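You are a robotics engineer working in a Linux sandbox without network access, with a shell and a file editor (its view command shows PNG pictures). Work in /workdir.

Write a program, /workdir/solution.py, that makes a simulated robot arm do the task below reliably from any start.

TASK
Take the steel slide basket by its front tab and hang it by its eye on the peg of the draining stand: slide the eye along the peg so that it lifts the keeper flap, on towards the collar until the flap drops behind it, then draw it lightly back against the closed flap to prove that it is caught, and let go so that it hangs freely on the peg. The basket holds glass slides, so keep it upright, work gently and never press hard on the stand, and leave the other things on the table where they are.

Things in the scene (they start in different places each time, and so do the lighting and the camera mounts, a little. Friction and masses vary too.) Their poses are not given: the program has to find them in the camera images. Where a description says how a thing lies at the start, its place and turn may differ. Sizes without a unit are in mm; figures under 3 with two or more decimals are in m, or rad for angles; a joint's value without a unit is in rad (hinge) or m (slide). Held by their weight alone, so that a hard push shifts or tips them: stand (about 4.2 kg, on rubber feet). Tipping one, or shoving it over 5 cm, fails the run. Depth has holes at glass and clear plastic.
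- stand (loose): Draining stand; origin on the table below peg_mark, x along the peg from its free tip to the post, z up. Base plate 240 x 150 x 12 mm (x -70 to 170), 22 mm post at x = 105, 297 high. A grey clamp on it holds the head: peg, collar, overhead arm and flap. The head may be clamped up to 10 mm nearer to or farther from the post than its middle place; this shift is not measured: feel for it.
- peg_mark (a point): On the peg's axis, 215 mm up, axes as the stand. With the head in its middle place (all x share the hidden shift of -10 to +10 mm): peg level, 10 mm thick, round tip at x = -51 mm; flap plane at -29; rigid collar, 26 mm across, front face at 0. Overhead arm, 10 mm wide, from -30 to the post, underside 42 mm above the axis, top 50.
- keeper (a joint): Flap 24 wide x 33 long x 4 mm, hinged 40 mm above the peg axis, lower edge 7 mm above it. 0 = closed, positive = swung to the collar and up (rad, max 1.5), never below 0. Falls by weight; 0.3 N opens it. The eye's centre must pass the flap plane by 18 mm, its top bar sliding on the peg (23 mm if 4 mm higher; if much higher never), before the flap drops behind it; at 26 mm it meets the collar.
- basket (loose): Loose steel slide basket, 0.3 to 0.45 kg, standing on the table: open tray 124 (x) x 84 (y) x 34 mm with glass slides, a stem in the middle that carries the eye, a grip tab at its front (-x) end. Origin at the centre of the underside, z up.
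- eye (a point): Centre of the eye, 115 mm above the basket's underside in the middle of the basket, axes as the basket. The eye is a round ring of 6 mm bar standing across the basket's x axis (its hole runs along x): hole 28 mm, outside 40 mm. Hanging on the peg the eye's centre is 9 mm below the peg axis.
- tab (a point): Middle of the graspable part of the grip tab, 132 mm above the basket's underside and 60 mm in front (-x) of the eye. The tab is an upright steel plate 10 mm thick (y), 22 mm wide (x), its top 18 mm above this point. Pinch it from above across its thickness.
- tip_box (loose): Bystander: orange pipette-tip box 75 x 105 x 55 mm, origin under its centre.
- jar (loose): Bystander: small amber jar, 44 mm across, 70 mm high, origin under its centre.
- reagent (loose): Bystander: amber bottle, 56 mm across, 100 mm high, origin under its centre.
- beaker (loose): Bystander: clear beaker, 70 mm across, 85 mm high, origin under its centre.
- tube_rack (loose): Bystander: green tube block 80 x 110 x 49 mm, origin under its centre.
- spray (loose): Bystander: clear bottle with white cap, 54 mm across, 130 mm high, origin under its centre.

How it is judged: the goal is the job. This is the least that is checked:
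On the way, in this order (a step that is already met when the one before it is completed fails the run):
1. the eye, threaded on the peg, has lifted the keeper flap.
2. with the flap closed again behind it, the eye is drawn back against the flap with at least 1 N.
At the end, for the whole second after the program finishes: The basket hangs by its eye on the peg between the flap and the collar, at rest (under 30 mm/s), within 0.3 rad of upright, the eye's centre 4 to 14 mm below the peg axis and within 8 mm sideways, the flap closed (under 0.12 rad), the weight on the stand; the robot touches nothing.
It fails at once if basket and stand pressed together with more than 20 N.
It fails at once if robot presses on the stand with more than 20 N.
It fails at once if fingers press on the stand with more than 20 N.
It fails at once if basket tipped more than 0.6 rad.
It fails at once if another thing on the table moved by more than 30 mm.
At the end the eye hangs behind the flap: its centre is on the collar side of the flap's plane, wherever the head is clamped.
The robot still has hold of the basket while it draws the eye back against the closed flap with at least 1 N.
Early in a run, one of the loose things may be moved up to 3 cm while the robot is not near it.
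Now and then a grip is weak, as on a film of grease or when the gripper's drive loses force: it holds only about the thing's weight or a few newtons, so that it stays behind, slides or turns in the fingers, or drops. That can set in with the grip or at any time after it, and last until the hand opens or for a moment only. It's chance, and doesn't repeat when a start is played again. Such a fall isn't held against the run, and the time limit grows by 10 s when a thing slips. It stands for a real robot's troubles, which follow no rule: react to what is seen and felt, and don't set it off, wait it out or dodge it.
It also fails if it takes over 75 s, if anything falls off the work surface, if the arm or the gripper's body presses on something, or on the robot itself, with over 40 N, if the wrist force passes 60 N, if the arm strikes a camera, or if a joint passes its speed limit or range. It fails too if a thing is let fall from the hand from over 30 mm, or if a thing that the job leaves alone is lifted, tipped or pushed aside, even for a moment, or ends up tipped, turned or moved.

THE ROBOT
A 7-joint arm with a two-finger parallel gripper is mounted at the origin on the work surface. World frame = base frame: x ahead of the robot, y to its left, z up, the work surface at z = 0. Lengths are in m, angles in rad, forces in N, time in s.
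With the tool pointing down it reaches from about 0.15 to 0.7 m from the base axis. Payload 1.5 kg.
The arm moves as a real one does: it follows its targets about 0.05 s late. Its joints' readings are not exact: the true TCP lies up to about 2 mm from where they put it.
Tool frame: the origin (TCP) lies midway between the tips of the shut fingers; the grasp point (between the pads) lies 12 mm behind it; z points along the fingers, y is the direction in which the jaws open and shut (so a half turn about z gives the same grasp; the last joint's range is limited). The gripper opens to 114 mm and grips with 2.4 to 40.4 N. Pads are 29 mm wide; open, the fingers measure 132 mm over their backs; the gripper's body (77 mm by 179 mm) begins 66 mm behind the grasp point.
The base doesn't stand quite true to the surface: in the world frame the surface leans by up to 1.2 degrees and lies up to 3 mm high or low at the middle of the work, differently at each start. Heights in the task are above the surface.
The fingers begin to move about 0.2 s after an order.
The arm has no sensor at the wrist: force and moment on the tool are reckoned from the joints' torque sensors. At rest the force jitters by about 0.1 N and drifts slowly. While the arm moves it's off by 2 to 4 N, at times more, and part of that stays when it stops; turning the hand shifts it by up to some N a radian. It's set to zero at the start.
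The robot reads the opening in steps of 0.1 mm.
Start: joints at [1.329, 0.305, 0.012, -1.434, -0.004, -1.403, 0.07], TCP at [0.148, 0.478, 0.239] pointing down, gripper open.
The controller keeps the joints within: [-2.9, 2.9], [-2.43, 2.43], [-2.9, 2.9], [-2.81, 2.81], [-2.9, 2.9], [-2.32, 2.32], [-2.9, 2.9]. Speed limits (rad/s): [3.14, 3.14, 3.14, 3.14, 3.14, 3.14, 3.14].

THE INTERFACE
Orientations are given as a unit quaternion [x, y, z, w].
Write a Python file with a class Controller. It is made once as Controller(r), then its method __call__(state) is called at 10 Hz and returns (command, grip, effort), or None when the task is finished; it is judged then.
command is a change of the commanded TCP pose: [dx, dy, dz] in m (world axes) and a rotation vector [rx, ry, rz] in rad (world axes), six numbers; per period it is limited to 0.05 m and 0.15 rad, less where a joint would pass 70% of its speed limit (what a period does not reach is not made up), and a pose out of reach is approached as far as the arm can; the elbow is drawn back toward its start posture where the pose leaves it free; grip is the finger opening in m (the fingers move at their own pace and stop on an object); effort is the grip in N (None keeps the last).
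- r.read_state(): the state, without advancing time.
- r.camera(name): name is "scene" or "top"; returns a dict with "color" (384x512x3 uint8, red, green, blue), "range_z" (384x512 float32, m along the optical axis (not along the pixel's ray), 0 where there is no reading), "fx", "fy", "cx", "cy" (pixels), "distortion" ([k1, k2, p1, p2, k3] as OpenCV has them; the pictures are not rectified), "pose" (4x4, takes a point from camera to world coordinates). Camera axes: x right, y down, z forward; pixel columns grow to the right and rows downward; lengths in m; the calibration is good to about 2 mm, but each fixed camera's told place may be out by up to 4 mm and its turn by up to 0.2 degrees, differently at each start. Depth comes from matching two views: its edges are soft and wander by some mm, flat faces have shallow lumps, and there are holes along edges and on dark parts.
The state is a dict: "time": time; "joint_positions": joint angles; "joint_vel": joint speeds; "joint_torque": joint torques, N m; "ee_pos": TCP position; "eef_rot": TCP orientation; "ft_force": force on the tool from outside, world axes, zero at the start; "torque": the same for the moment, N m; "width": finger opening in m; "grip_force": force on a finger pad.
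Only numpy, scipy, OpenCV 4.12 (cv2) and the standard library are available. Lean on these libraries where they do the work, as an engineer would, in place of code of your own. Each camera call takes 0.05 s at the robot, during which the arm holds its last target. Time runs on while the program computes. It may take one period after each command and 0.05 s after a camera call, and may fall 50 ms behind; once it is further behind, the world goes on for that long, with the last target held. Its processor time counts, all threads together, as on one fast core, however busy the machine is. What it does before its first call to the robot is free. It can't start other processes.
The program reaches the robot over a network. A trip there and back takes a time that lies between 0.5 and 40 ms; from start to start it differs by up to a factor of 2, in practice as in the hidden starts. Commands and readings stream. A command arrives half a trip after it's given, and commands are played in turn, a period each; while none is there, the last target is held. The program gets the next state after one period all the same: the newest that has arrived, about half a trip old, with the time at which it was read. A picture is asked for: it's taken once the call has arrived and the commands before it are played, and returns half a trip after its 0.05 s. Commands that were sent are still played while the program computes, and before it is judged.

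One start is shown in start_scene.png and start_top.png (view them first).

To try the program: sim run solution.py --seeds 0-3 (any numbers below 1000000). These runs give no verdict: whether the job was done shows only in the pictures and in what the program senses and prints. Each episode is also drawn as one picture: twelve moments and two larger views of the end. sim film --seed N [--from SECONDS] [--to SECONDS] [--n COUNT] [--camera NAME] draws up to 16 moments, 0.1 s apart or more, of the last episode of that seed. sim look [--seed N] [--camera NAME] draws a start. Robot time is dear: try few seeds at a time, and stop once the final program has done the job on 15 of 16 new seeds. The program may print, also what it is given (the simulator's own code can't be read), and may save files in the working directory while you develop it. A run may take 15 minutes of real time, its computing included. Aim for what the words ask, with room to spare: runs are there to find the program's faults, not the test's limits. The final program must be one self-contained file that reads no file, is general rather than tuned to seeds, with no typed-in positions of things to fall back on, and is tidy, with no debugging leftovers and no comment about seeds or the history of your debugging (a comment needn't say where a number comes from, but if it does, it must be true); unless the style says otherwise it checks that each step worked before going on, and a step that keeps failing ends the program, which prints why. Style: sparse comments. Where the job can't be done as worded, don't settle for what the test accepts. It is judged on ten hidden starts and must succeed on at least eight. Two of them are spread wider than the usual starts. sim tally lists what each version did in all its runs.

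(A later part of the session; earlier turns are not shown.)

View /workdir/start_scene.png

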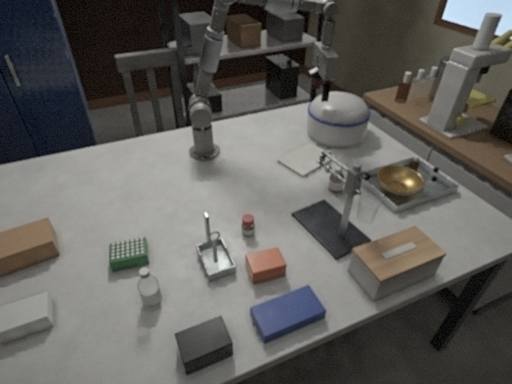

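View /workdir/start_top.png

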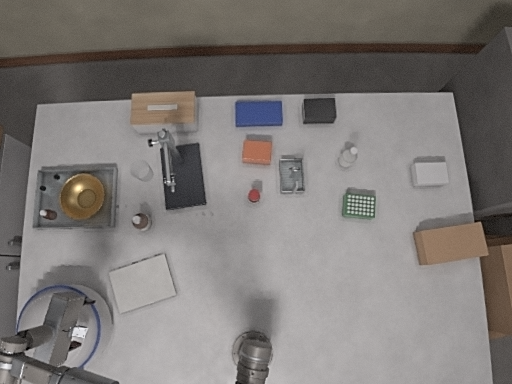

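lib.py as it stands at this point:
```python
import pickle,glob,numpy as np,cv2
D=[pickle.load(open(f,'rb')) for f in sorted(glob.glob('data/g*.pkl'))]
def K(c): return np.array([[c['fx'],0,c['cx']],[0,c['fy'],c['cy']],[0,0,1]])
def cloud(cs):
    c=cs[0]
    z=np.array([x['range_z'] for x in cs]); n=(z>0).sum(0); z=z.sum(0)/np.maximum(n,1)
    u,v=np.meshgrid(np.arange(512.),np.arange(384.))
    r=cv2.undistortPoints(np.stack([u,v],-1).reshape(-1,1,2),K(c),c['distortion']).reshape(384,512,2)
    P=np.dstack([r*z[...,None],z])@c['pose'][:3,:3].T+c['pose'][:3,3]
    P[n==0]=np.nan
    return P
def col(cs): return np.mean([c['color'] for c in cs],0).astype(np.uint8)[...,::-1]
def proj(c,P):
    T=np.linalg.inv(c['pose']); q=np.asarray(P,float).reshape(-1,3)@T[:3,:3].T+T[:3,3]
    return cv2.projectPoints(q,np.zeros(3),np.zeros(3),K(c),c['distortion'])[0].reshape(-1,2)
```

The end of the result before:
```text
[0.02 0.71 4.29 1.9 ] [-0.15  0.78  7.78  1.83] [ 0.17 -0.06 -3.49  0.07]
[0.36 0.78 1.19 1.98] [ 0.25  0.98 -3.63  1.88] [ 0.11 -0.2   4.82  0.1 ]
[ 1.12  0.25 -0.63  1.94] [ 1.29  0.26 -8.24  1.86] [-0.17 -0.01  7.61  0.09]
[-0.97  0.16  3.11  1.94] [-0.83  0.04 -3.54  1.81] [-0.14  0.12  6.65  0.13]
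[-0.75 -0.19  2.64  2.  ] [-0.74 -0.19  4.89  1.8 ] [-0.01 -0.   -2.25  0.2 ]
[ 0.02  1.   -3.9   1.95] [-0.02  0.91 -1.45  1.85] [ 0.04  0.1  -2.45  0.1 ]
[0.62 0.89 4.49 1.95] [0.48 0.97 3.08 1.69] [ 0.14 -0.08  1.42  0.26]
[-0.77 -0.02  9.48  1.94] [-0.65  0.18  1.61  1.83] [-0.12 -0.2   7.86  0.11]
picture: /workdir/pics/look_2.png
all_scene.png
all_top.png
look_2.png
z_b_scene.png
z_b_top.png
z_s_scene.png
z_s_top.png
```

```bash
cd /workdir; cat > vis.py <<'E'
import cv2
import numpy as np
from scipy import ndimage
from scipy.spatial.transform import Rotation as Rot

MM = 1e-3


def span(a, b, step):
    a, b = np.array(a, float), np.array(b, float)
    n = max(2, round(np.linalg.norm(b - a) / step))
    return a + (b - a) * ((np.arange(n) + 0.5) / n)[:, None]


def grid(xs, ys, zs):
    return np.stack(np.meshgrid(xs, ys, zs), -1).reshape(-1, 3).astype(float)


def circle(radius, n):
    a = np.arange(n) * 2 * np.pi / n
    return np.c_[0 * a, np.cos(a), np.sin(a)] * radius


class Shape:
    """Boxes, rods and rings in mm, and probe points for the depth pictures."""

    def __init__(self, boxes, rods, rings, solid, free, glass, anchor):
        self.boxes = [np.array(b, float).reshape(3, 2).T for b in boxes]
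        self.rods, self.rings = rods, rings
        self.solid, self.free = np.vstack(solid) * MM, np.vstack(free) * MM
        self.glass, self.anchor = glass * MM, np.array(anchor) * MM

    def edges(self, viewpoint):
        """Points on the edges seen from a viewpoint in the shape's frame, and their tangents."""
        eye = viewpoint / MM
        lines = []
        for box in self.boxes:
            for axis in range(3):
                i, j = (axis + 1) % 3, (axis + 2) % 3
                for si, sj in np.ndindex(2, 2):
                    a, b = box.copy()
                    a[i] = b[i] = box[si, i]
                    a[j] = b[j] = box[sj, j]
                    lines.append((a, b))
        for a, b, radius in self.rods:
            side = np.cross(np.subtract(b, a), eye - a)
            side *= radius / np.linalg.norm(side)
            lines += [(a + side, b + side), (a - side, b - side)]
        pts = [span(a, b, 4) for a, b in lines]
        tan = [np.gradient(p, axis=0) for p in pts]
        for centre, radius, bar in self.rings:
            spokes = circle(radius, 28)
            t = np.cross([1, 0, 0], spokes)
            side = np.cross(t, eye - centre)
            side *= bar / np.linalg.norm(side, axis=1, keepdims=True)
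            pts += [centre + spokes + side, centre + spokes - side]
            tan += [t, t]
        pts, tan = np.vstack(pts), np.vstack(tan)
        seen = np.ones(len(pts), bool)
        for box in self.boxes:
            t = (box[:, None] + [[[0.2]], [[-0.2]]] - pts) / (eye - pts + 1e-9)
            enter, leave = t.min(0).max(1), t.max(0).min(1)
            seen &= (enter > leave) | (leave < 0)
        return pts[seen] * MM, tan[seen] / np.linalg.norm(tan[seen], axis=1, keepdims=True)


STAND = Shape(
    boxes=[(-70, 170, -75, 75, 0, 12), (-20, 90, -5, 5, 257, 265), (88, 122, -17, 17, 200, 278)],
    rods=[((105, 0, 20), (105, 0, 200), 11), ((-40, 0, 215), (88, 0, 215), 5)],
    rings=[],
    solid=[span((-25, 0, 260), (95, 0, 260), 6), span((105, 0, 60), (105, 0, 295), 15)],
    free=[grid(np.arange(5, 75, 12), [-24, 24], [260]), grid([80, 130], [-25, 25], [90, 130, 170])],
    glass=np.zeros((0, 3)), anchor=(105, 0, 292))
BASKET = Shape(
    boxes=[(-62, 62, -42, 42, 0, 34), (-71, -49, -5, 5, 34, 150)],
    rods=[((0, 0, 34), (0, 0, 95), 4)],
    rings=[(np.array([0, 0, 115.0]), 17, 3)],
    solid=[grid([-65, -55], [0], np.arange(70, 150, 11)), span((0, 0, 50), (0, 0, 95), 8),
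           circle(17, 10) + [0, 0, 115]],
    free=[grid([-60], [-22, 22], [90, 115, 140]), grid([-90, -30, 25], [0], [110, 140]),
          grid([0], [-38, 38], [90, 115])],
    glass=grid(np.linspace(-44, 44, 7), np.linspace(-33, 33, 6), [26]), anchor=(-60, 0, 143))


class View:
    """One camera's pictures, averaged."""

    def __init__(self, shots):
        c = shots[0]
        self.K = np.array([[c["fx"], 0, c["cx"]], [0, c["fy"], c["cy"]], [0, 0, 1]])
        self.dist = np.asarray(c["distortion"], float)
        self.R, self.t = c["pose"][:3, :3], c["pose"][:3, 3]
        z = np.array([s["range_z"] for s in shots])
        count = (z > 0).sum(0)
        self.depth = (z.sum(0) / np.maximum(count, 1)).astype(np.float32)
        holes = cv2.morphologyEx((count == 0).astype(np.float32), cv2.MORPH_CLOSE, np.ones((3, 3)))
        self.holes = cv2.GaussianBlur(holes, (0, 0), 1.0)
        grey = sum(cv2.cvtColor(s["color"], cv2.COLOR_RGB2GRAY).astype(np.float32) for s in shots)
        grey = np.sqrt(grey / len(shots))
        self.slope = np.dstack([cv2.Scharr(grey, -1, 1, 0), cv2.Scharr(grey, -1, 0, 1)]) / 32

    def cloud(self, stride):
        v, u = np.nonzero(self.depth[::stride, ::stride])
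        u, v = u * stride, v * stride
        rays = cv2.undistortPoints(np.c_[u, v].astype(float)[:, None], self.K, self.dist)[:, 0]
        return np.c_[rays, np.ones(len(u))] * self.depth[v, u, None] @ self.R.T + self.t

    def project(self, poses, pts):
        """Pixel columns, rows and depths, one row per pose."""
        R, t = poses
        q = (self.R.T @ R).astype(np.float32) @ pts.T.astype(np.float32)
        q += ((t - self.t) @ self.R)[:, :, None].astype(np.float32)
        x, y = q[:, 0] / q[:, 2], q[:, 1] / q[:, 2]
        k1, k2, p1, p2, k3 = self.dist.tolist()
        (fx, _, cx), (_, fy, cy), _ = self.K.tolist()
        r = x * x + y * y
        radial = 1 + r * (k1 + r * (k2 + r * k3))
        u = x * radial + 2 * p1 * x * y + p2 * (r + 2 * x * x)
        v = y * radial + 2 * p2 * x * y + p1 * (r + 2 * y * y)
        return u * fx + cx, v * fy + cy, q[:, 2]

    def gap(self, poses, pts):
        """How far the depth reading lies behind each point, and where there is a reading."""
        u, v, z = self.project(poses, pts)
        d = cv2.remap(self.depth, u, v, cv2.INTER_NEAREST)
        return d - z, d > 0

    def depth_score(self, shape, poses):
        gap, read = self.gap(poses, shape.solid)
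        score = (read * np.where(gap > 0, 1.5 * np.exp(-(gap / 0.03) ** 2) - 0.5,
                                 np.exp(-(gap / 0.03) ** 2))).mean(1)
        gap, read = self.gap(poses, shape.free)
        score -= (read * np.exp(-(gap / 0.02) ** 2)).mean(1)
        if len(shape.glass):
            u, v, _ = self.project(poses, shape.glass)
            score = (score + cv2.remap(self.holes, u, v, cv2.INTER_LINEAR).mean(1)) / 2
        return score

    def edge_scorer(self, shape, pose):
        """Scores poses near this one by the contrast across the shape's unhidden edges."""
        R, t = pose
        pts, tan = shape.edges((self.t - t[0]) @ R[0])
        gap, read = self.gap(pose, pts)
        u, v, _ = self.project(pose, pts)
        u2, v2, _ = self.project(pose, pts + tan * 0.004)
        keep = ~(read & (gap < -0.045))[0]
        normal = np.stack([v - v2, u2 - u], -1)[0, keep]
        length = np.linalg.norm(normal, axis=1)
        normal /= length[:, None] + 1e-6
        pts, weight = pts[keep], length / (length.sum() + 1e-6)

        def score(poses):
            if len(pts) < 20:
                return np.zeros(len(poses[1]))
            u, v, _ = self.project(poses, pts)
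            g = cv2.remap(self.slope, u, v, cv2.INTER_CUBIC)
            across = np.abs(g[..., 0] * normal[:, 0] + g[..., 1] * normal[:, 1])
            return np.log1p(across / 0.25) @ weight
        return score


def maximise(score, start, spread, rounds=7, count=160):
    """Cross-entropy search."""
    rng = np.random.default_rng(0)
    best = mean = np.array(start, float)
    cov = np.diag(np.square(spread))
    for _ in range(rounds):
        trials = np.vstack([best, mean, rng.multivariate_normal(mean, cov, count)])
        values = score(trials)
        elite = trials[np.argsort(-values)[:count // 8]]
        best, mean = elite[0], elite.mean(0)
        cov = 0.85 * np.cov(elite.T) + 0.15 * cov
    return best, values.max()


class Table:
    """The work surface as the plane z = a x + b y + c."""

    def __init__(self, views):
        fits = []
        for view in views:
            p = view.cloud(3)
            p = p[(np.hypot(p[:, 0], p[:, 1]) < 0.8) & (p[:, 0] > 0.12) & (abs(p[:, 2]) < 0.03)]
            A, keep = np.c_[p[:, :2], np.ones(len(p))], slice(None)
            for band in (0.010, 0.006, 0.005, 0.005):
                w = np.linalg.lstsq(A[keep], p[keep, 2], rcond=None)[0]
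                keep = abs(A @ w - p[:, 2]) < band
            fits.append(w)
        self.plane = np.mean(fits, 0)
        up = np.array([-self.plane[0], -self.plane[1], 1])
        self.up = up / np.linalg.norm(up)
        self.R = Rot.align_vectors([self.up], [[0, 0, 1]])[0].as_matrix()

    def height(self, p):
        return p[..., 2] - p[..., :2] @ self.plane[:2] - self.plane[2]

    def poses(self, q):
        """Rows of x, y, yaw as poses standing on the table."""
        q = np.atleast_2d(q)
        R = self.R @ Rot.from_rotvec(q[:, 2:3] * [0, 0, 1]).as_matrix()
        return R, np.c_[q[:, :2], q[:, :2] @ self.plane[:2] + self.plane[2]]


def search(shape, views, table):
    """Rough x, y, yaw of a shape anywhere within reach, and how well the depth agrees."""
    p = np.vstack([v.cloud(1) for v in views])
    reach = np.hypot(p[:, 0], p[:, 1])
    p = p[(abs(table.height(p) - shape.anchor[2]) < 0.015) & (reach > 0.2) & (reach < 0.85) & (p[:, 0] > 0)]
    spots = np.unique(np.round(p[:, :2] / 0.01), axis=0) * 0.01 - table.up[:2] * shape.anchor[2]
    if not len(spots):
        return None, 0
    def score(q):
        poses = table.poses(q)
        return np.mean([v.depth_score(shape, poses) for v in views], 0)
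    best = []
    for yaw in np.arange(-np.pi, np.pi, 0.15):
        xy = spots - shape.anchor[0] * np.array([np.cos(yaw), np.sin(yaw)])
        q = np.c_[xy, np.full(len(xy), yaw)]
        s = score(q)
        best.append((s.max(), q[s.argmax()]))
    return maximise(score, max(best, key=lambda b: b[0])[1], [0.006, 0.006, 0.08], 5, 100)


def refine(shape, view, table, q):
    for spread, rounds in (([0.004, 0.004, 0.04], 6), ([0.001, 0.001, 0.015], 4)):
        edge = view.edge_scorer(shape, table.poses(q))
        q, s = maximise(lambda q: edge(table.poses(q)) + 0.3 * view.depth_score(shape, table.poses(q)), q, spread, rounds)
    return q, s
E
cat > v4.py <<'E'
from lib import *
from vis import *
import time
def overlay(img,v,shape,pose,h,k,c=None):
    pts,_=shape.edges((v.t-pose[1][0])@pose[0][0]);u,w,_=v.project(pose,pts);u=u[0];w=w[0]
    cu,cv=int((u.min()+u.max())/2),int((w.min()+w.max())/2)
    im=cv2.resize(cv2.getRectSubPix(img,(2*h+1,2*h+1),(cu,cv)),None,fx=k,fy=k,interpolation=cv2.INTER_CUBIC)
    im=cv2.convertScaleAbs(im,alpha=1.3)
    for a,b in zip(u,w): cv2.circle(im,(int((a-cu+h+.5)*k),int((b-cv+h+.5)*k)),1,(0,0,255),-1)
    return im
if __name__=='__main__':
  out={}
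  for d in D:
    t=time.process_time()
    V=[View(d[n]) for n in('top','scene')];T=Table(V)
    for nm,sh,h,k in(('s',STAND,64,3),('b',BASKET,38,5)):
        q,s=search(sh,V,T);t1=time.process_time()-t
        r=[refine(sh,v,T,q) for v in V]
        print(nm,q.round(3),round(s,2),*[(((a-q)*1e3).round(1),round(b,2)) for a,b in r],((r[0][0]-r[1][0])*1e3).round(1),round(t1,2),round(time.process_time()-t,2))
        for n,v,(a,b) in zip(('top','scene'),V,r): out.setdefault(nm+n,[]).append(overlay(col(d[n]),v,sh,T.poses(a),h,k))
  for nm in'sb':
    a,b=out[nm+'top'],out[nm+'scene']
    cv2.imwrite(f'pics/f_{nm}.png',np.vstack([np.hstack(a[:4]),np.hstack(b[:4]),np.hstack(a[4:8]),np.hstack(b[4:8])]))
E
OMP_NUM_THREADS=1 python3 v4.py | sed 's/np.float..//g;s/array//g'
```

View /workdir/pics/f_s.png

View /workdir/pics/f_b.png

View /workdir/pics/look_2.png

```text
s [ 0.618 -0.195 -0.171] 0.62 (([ -2.1,  -0.4, -21.1]), (2.17)) (([ -8.9,  -1.5, -26.3]), (1.5)) [6.8 1.1 5.1] 0.45 0.75
b [ 0.648  0.21  -0.066] 0.73 (([-0.5,  1.8,  2.8]), (1.53)) (([ -5.1,   1. , -31.9]), (1.47)) [ 4.5  0.8 34.8] 1.2 1.48
s [ 0.59  -0.151 -0.101] 0.69 (([  1.6,   3.1, -65.7]), (2.18)) (([ -0.9,   3.2, -66. ]), (1.96)) [ 2.5 -0.1  0.3] 0.32 0.6
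b [ 0.621  0.284 -0.212] 0.72 (([1.4, 1.9, 6.2]), (1.81)) (([-5.7,  4.2,  5.6]), (1.42)) [ 7.1 -2.2  0.6] 1.02 1.26
s [0.516 0.166 0.044] 0.7 (([  7.1,   0.6, -13.7]), (2.08)) (([  9.7,   2.2, -30.1]), (1.9)) [-2.6 -1.7 16.4] 0.3 0.68
b [ 0.626 -0.149 -0.275] 0.72 (([  1.7,  -2.8, -25.3]), (1.75)) (([0.8, 0.3, 7. ]), (1.61)) [  0.9  -3.  -32.3] 1.13 1.38
s [0.563 0.127 0.143] 0.41 (([-5.9, -0.5, 28.1]), (2.16)) (([-0.2, -7.7, 33. ]), (1.82)) [-5.7  7.2 -4.9] 0.33 0.71
b [ 0.599 -0.244 -0.064] 0.63 (([ -0.4,   3. , -78.9]), (1.69)) (([  5.6,  -5.3, -82.9]), (1.56)) [-6.   8.4  4.1] 1.08 1.35
s [ 0.597  0.279 -0.183] 0.66 (([ 2.8, -3.8, 16.5]), (1.99)) (([ 5. , -0.3, -3.3]), (1.64)) [-2.2 -3.4 19.8] 0.28 0.58
b [ 0.568 -0.25  -0.41 ] 0.77 (([-0.9,  0.3, 15.8]), (1.65)) (([-0.1,  0.6, 21.3]), (1.68)) [-0.8 -0.3 -5.4] 1.0 1.21
s [ 0.539  0.242 -0.145] 0.7 (([-7.4,  2.4, 55. ]), (2.0)) (([-9.3, -0.5, 51.9]), (1.79)) [1.9 2.9 3.1] 0.27 0.56
b [ 0.596 -0.239 -0.236] 0.75 (([  0.3,  -0.6, -62.1]), (1.75)) (([ -1.2,  -1.6, -67.5]), (1.49)) [1.5 1.  5.4] 0.91 1.13
s [ 0.492  0.194 -0.137] 0.65 (([-10.9,  -0.3,  30.6]), (2.09)) (([-4.2,  2. ,  6.8]), (1.74)) [-6.8 -2.4 23.7] 0.32 0.65
b [ 0.537 -0.205  0.287] 0.7 (([-2.3,  1.6, 23.3]), (1.58)) (([ 2.2,  0.6, -8.3]), (1.38)) [-4.5  1.1 31.6] 1.06 1.31
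s [ 0.485 -0.148 -0.041] 0.61 (([ 7.6,  0.2, -6.5]), (2.06)) (([12.8, -1.5, -3.9]), (1.77)) [-5.3  1.7 -2.5] 0.3 0.62
b [0.566 0.256 0.027] 0.65 (([ -3.1,  -3.1, -33. ]), (1.3)) (([  4.3,  -3.1, -26.4]), (1.29)) [-7.3 -0.1 -6.5] 1.06 1.29
```

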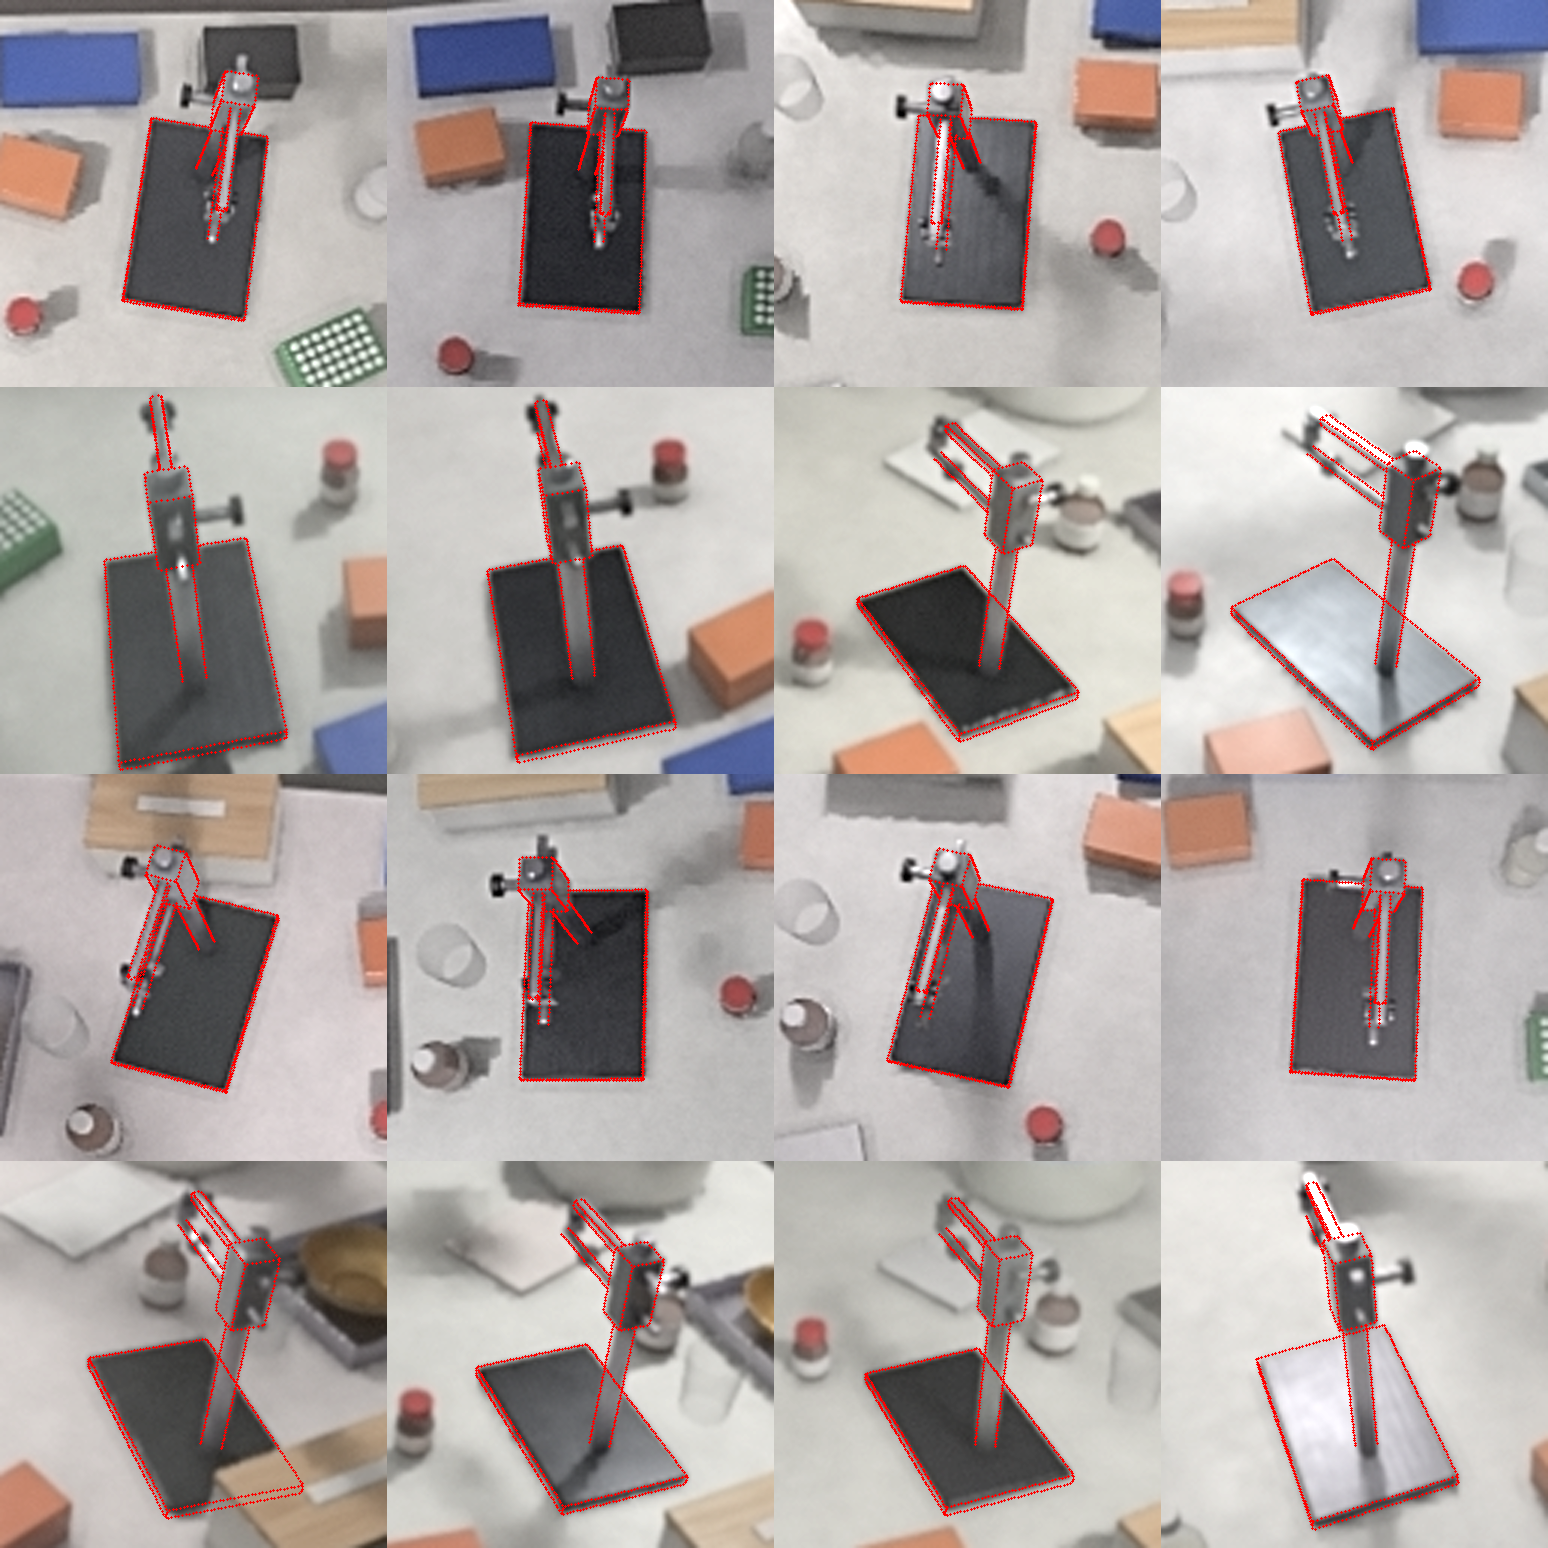

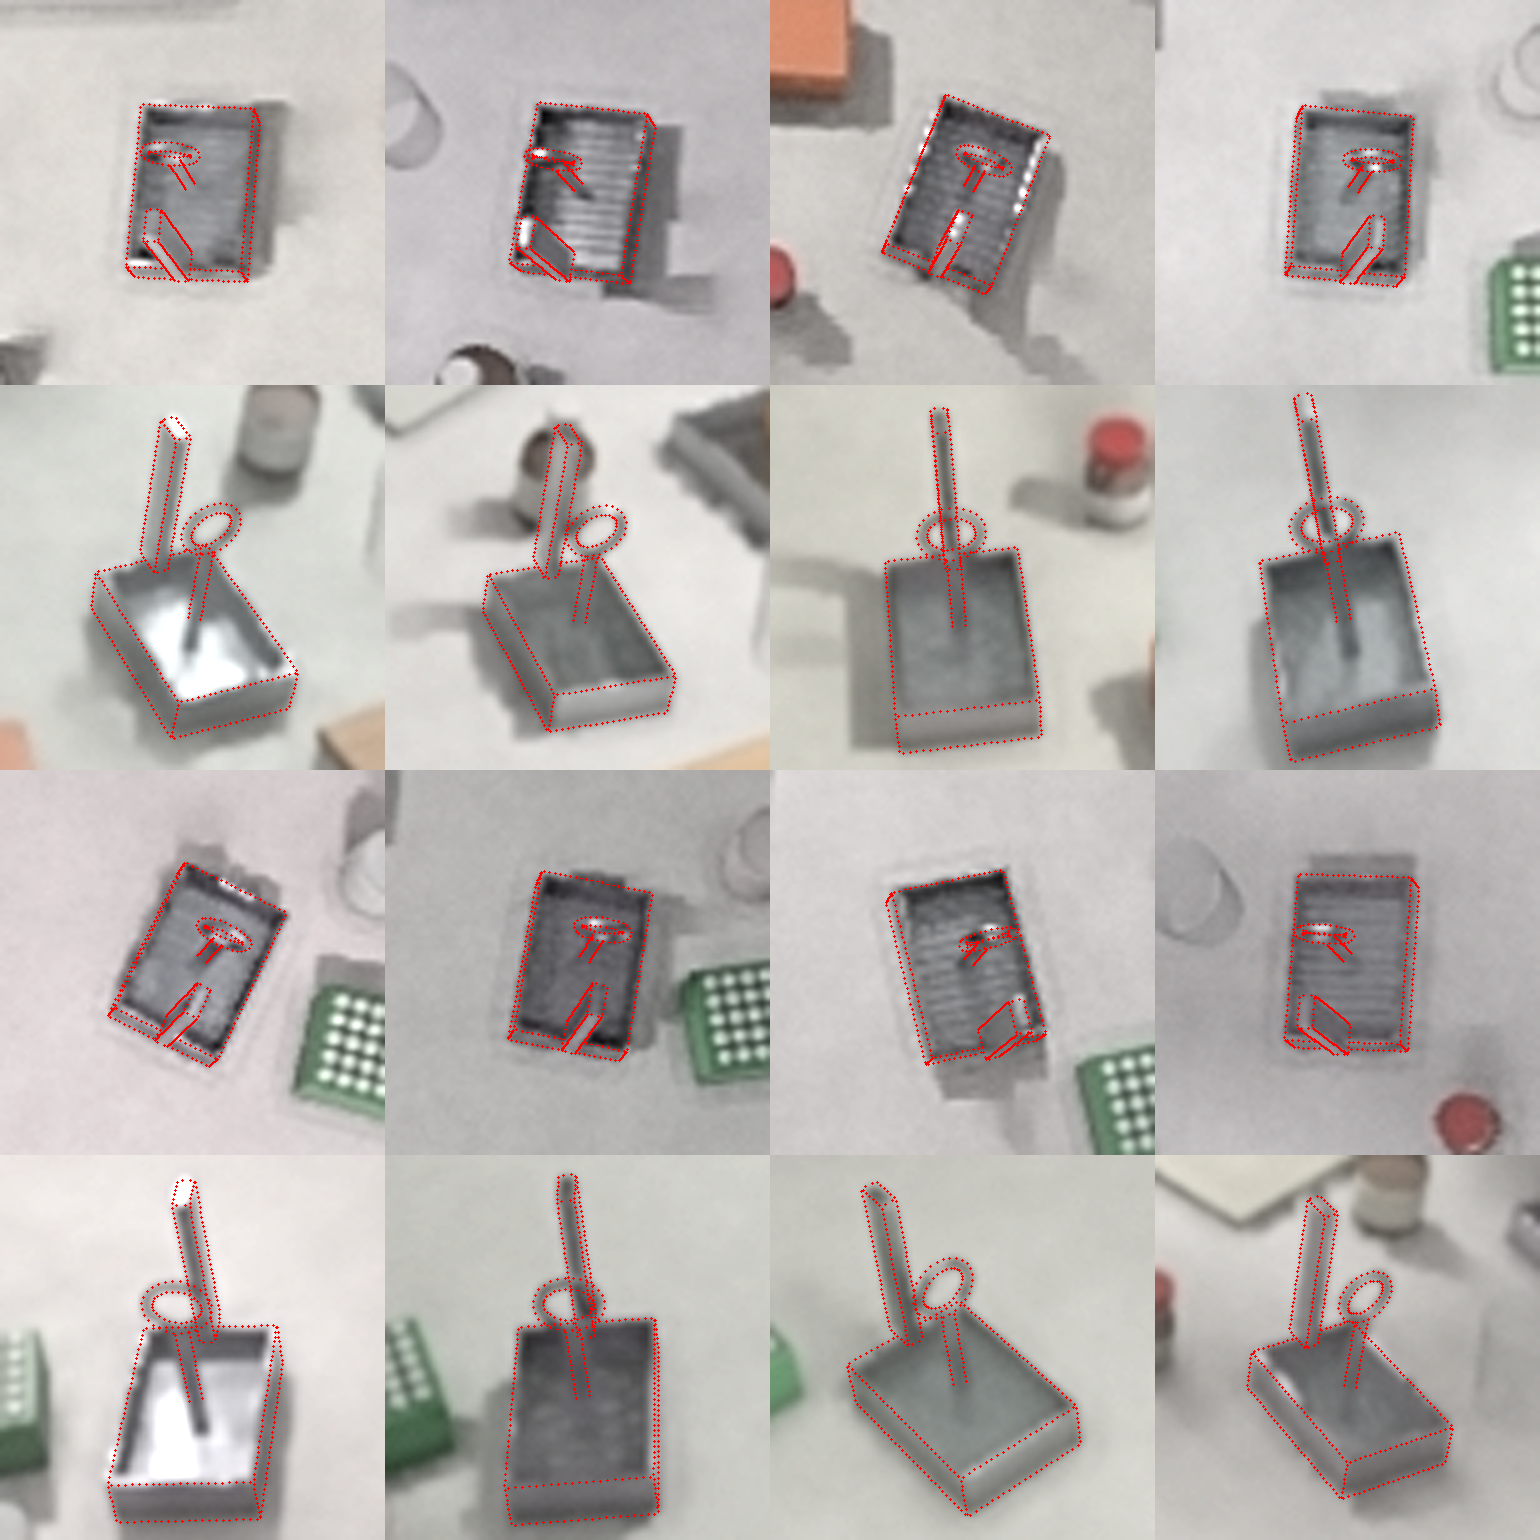

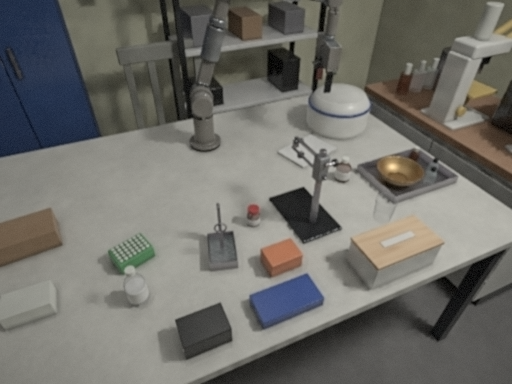

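```bash
cd /workdir; python3 - <<'E'
s=open('vis.py').read()
s=s.replace("""                    lines.append((a, b))
""","""                    crease = all((eye[k] - box[s, k]) * (s - 0.5) > 0 for s, k in ((si, i), (sj, j)))
                    lines.append((a, b, 0.3 if crease else 1))
""").replace("[(a + side, b + side), (a - side, b - side)]","[(a + side, b + side, 1), (a - side, b - side, 1)]")
s=s.replace("""        pts = [span(a, b, 4) for a, b in lines]
        tan = [np.gradient(p, axis=0) for p in pts]
""","""        pts = [span(a, b, 4) for a, b, _ in lines]
        tan = [np.gradient(p, axis=0) * line[2] for p, line in zip(pts, lines)]
""").replace("t = np.cross([1, 0, 0], spokes)","t = np.cross([1, 0, 0], spokes) * 2 * np.pi / len(spokes)")
s=s.replace("return pts[seen] * MM, tan[seen] / np.linalg.norm(tan[seen], axis=1, keepdims=True)","return pts[seen] * MM, tan[seen] * MM").replace("pts + tan * 0.004","pts + tan")
s=s.replace("and their tangents.","and weighted tangents.")
open('vis.py','w').write(s)
E
OMP_NUM_THREADS=1 python3 v4.py | sed 's/np.float..//g;s/array//g'
cat > exp1.py <<'E'

import pickle, time
DOWN = np.diag([1., -1, -1])
class Controller:
    def __init__(s, r):
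        s.r=r; s.log=[]; s.pics=[]; s.grip=0.06; s.eff=40.; s.tag=''; s.gen=s.run(); s.info={}
    def __call__(s, st):
        s.st=st
        try: c=next(s.gen)
        except StopIteration:
            pickle.dump(dict(log=s.log,pics=s.pics,info=s.info),open('/workdir/data/e%d.pkl'%(time.time()*1000%1e8),'wb')); return None
        s.log.append(dict(st,cmd=s.p.copy(),tag=s.tag))
        return c,s.grip,s.eff
    def step(s,p,R=None):
        R=s.R if R is None else R
        c=np.r_[p-s.p,Rot.from_matrix(R@s.R.T).as_rotvec()]; s.p,s.R=np.array(p),R
        yield c
    def wait(s,n):
        for _ in range(n): yield from s.step(s.p)
    def move(s,p,R=None,v=.2):
        R=s.R if R is None else R
        p0,R0=s.p,s.R; w=Rot.from_matrix(R@R0.T).as_rotvec()
        n=int(np.ceil(max(np.linalg.norm(p-p0)/v,np.linalg.norm(w)/.7,.3)*10))
        for i in range(1,n+1):
            a=(1-np.cos(np.pi*i/n))/2
            yield from s.step(p0+(p-p0)*a,Rot.from_rotvec(w*a).as_matrix()@R0)
    def look(s,tag):
        d={n:[s.r.camera(n) for _ in range(2)] for n in('top','scene')}
        s.pics.append(dict(d,tag=tag,state=s.r.read_state())); return [View(d[n]) for n in('top','scene')]
    def push(s,d,dist,lim,v=.0005):
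        f0=s.st['ft_force']
        for i in range(int(dist/v)):
            yield from s.step(s.p+d*v)
            if (f0-s.st['ft_force'])@d>lim or np.linalg.norm(f0-s.st['ft_force'])>11: break
    def run(s):
        s.p=s.st['ee_pos'].copy(); s.R=Rot.from_quat(s.st['eef_rot']).as_matrix()
        V=s.look('start');T=Table(V)
        def loc(sh):
            q,_=search(sh,V,T); return [refine(sh,v,T,q)[0] for v in V]
        qs,qb=loc(STAND),loc(BASKET); s.info.update(qs=qs,qb=qb,plane=T.plane)
        (Rs,),(ts,)=T.poses(np.mean(qs,0));(Rb,),(tb,)=T.poses(np.mean(qb,0))
        s.tag='go'
        yield from s.move(s.p+[0,0,.1])
        g=np.array([-.062,0,.120])
        yield from s.move(tb+Rb@(g+[-.08,0,.21]),Rb@DOWN,.25)
        yield from s.move(tb+Rb@(g+[0,0,.06]))
        yield from s.wait(3); s.look('hover');s.tag='down'
        yield from s.move(tb+Rb@g,v=.08)
        yield from s.wait(3);s.tag='close';s.grip=0
        yield from s.wait(12); s.look('gripped');s.tag='lift'
        yield from s.move(s.p+T.up*.02,v=.04)
        yield from s.wait(5); s.look('lifted');s.tag='carry'
        yield from s.move(s.p+T.up*.1,v=.1)
        def at(x,z,y=0): return ts+Rs@(np.array([x,y,.1+z])+g)
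        yield from s.move(at(-.15,.02),Rs@DOWN,.15)
        yield from s.wait(5); s.look('far')
        yield from s.move(at(-.08,0),v=.08)
        yield from s.wait(5); s.look('pre');s.tag='in'
        X,Y,Z=Rs.T
        yield from s.push(X,.044,7,.001)
        yield from s.wait(5);s.look('in');s.tag='lower'
        yield from s.push(-Z,.014,6)
        yield from s.wait(5);s.tag='raise'
        yield from s.push(Z,.002,9);s.tag='collar'
        yield from s.push(X,.046,7,.001)
        yield from s.wait(5);s.look('collar');s.tag='back'
        yield from s.push(-X,.028,11,.001)
        yield from s.wait(5);s.look('back');s.tag='mid'
        yield from s.push(X,.012,15,.001)
        yield from s.wait(3);s.tag='low'
        yield from s.push(-Z,.002,5)
        s.grip=.05;s.tag='open'
        yield from s.wait(10)
        yield from s.move(s.p-X*.05+Z*.04,v=.08)
        for i in range(4):
            yield from s.wait(2);s.look('end')
E
cat vis.py exp1.py > dev.py; sim run dev.py --seeds 2; ls pics data
```

```text
s [ 0.618 -0.195 -0.171] 0.62 (([ -2.2,  -0.4, -18.7]), (2.14)) (([ -8.7,  -1.6, -27.2]), (1.53)) [6.6 1.3 8.6] 0.46 0.76
b [ 0.648  0.21  -0.066] 0.73 (([-0.5,  1.5, -1.8]), (1.55)) (([ -5.1,   0.7, -35. ]), (1.45)) [ 4.7  0.7 33.1] 1.26 1.56
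s [ 0.59  -0.151 -0.101] 0.69 (([  1.8,   3. , -66.1]), (2.19)) (([ -4.2,   2.9, -56.5]), (1.95)) [ 6.   0.1 -9.6] 0.34 0.66
b [ 0.621  0.284 -0.212] 0.72 (([1.3, 2. , 7. ]), (1.81)) (([-4.9,  3.5,  3.5]), (1.46)) [ 6.2 -1.5  3.4] 1.08 1.31
s [0.516 0.166 0.044] 0.7 (([ 7.4,  0.7, -7.5]), (2.02)) (([  8.4,   2.3, -18.5]), (1.95)) [-1.  -1.6 10.9] 0.38 0.79
b [ 0.626 -0.149 -0.275] 0.72 (([  1.6,  -2.6, -17.2]), (1.73)) (([0.8, 0.3, 6.5]), (1.64)) [  0.7  -2.8 -23.6] 1.22 1.46
s [0.563 0.127 0.143] 0.41 (([-4.4,  0.3, 32.8]), (2.14)) (([ 0.3, -7.9, 34.6]), (1.79)) [-4.7  8.2 -1.9] 0.34 0.76
b [ 0.599 -0.244 -0.064] 0.63 (([ -0.7,   3. , -80.5]), (1.72)) (([  6. ,  -5.4, -81.2]), (1.55)) [-6.7  8.3  0.6] 1.18 1.38
s [ 0.597  0.279 -0.183] 0.66 (([ 3.4, -2.6,  7.4]), (1.96)) (([ 2.8,  1.2, -0.9]), (1.66)) [ 0.6 -3.8  8.3] 0.33 0.62
b [ 0.568 -0.25  -0.41 ] 0.77 (([-1.1, -0.5, -8.5]), (1.71)) (([ 0. ,  0.5, 22.4]), (1.63)) [ -1.1  -1.  -30.9] 1.03 1.25
s [ 0.539  0.242 -0.145] 0.7 (([-7.4,  2.4, 53.3]), (1.98)) (([-8.3,  1.1, 46.2]), (1.83)) [1.  1.3 7.1] 0.29 0.59
b [ 0.596 -0.239 -0.236] 0.75 (([  0.3,  -0.6, -61. ]), (1.7)) (([  0.4,  -0.6, -46.4]), (1.53)) [ -0.1   0.  -14.6] 1.07 1.34
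s [ 0.492  0.194 -0.137] 0.65 (([-10.9,  -0.2,  29.8]), (2.05)) (([-4.7,  2. , 10.1]), (1.76)) [-6.3 -2.3 19.7] 0.33 0.65
b [ 0.537 -0.205  0.287] 0.7 (([-1.2,  0.5,  1.4]), (1.67)) (([3.1, 0.8, 1. ]), (1.47)) [-4.4 -0.3  0.5] 1.06 1.31
s [ 0.485 -0.148 -0.041] 0.61 (([ 7.7,  0.2, -7.3]), (2.04)) (([ 5.7, -0.1, -0.8]), (1.61)) [ 2.   0.4 -6.4] 0.33 0.62
b [0.566 0.256 0.027] 0.65 (([ -3. ,  -2.4, -24.5]), (1.37)) (([  4. ,  -2.7, -32.6]), (1.4)) [-7.   0.3  8.1] 1.08 1.34
seed 2: stopped at 34.21 s: the program stopped with an error, or used up its computing time (34.21 s, 0.35 s of it while the program computed)
  peaks (forces smoothed over 0.04 s; joint_speed as a share of its limit): {'wrist_N': 10.89, 'joint_speed': 0.27}
  printed:
    Traceback (most recent call last):
      File "/workdir/dev.py", line 238, in __call__
        try: c=next(s.gen)
               ~~~~^^^^^^^
    StopIteration
    
    During handling of the above exception, another exception occurred:
    
    Traceback (most recent call last):
      File "/workdir/dev.py", line 240, in __call__
        pickle.dump(dict(log=s.log,pics=s.pics,info=s.info),open('/workdir/data/e%d.pkl'%(time.time()*1000%1e8),'wb')); return None
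        ~~~~~~~~~~~^^^^^^^^^^^^^^^^^^^^^^^^^^^^^^^^^^^^^^^^^^^^^^^^^^^^^^^^^^^^^^^^^^^^^^^^^^^^^^^^^^^^^^^^^^^^^^^^^^^
    OSError: [Errno 27] File too large
seed 2 drawn, picture: /workdir/pics/film_9_2.png
1 run
data:
e17233741.pkl
g0_16614261.pkl
g1_16659149.pkl
g2_16659400.pkl
g3_16660679.pkl
g4_16662496.pkl
g5_16686258.pkl
g6_16687096.pkl
g7_16687553.pkl

pics:
all_scene.png
all_top.png
f_b.png
f_s.png
film_9_2.png
look_2.png
z_b_scene.png
z_b_top.png
z_s_scene.png
z_s_top.png
```

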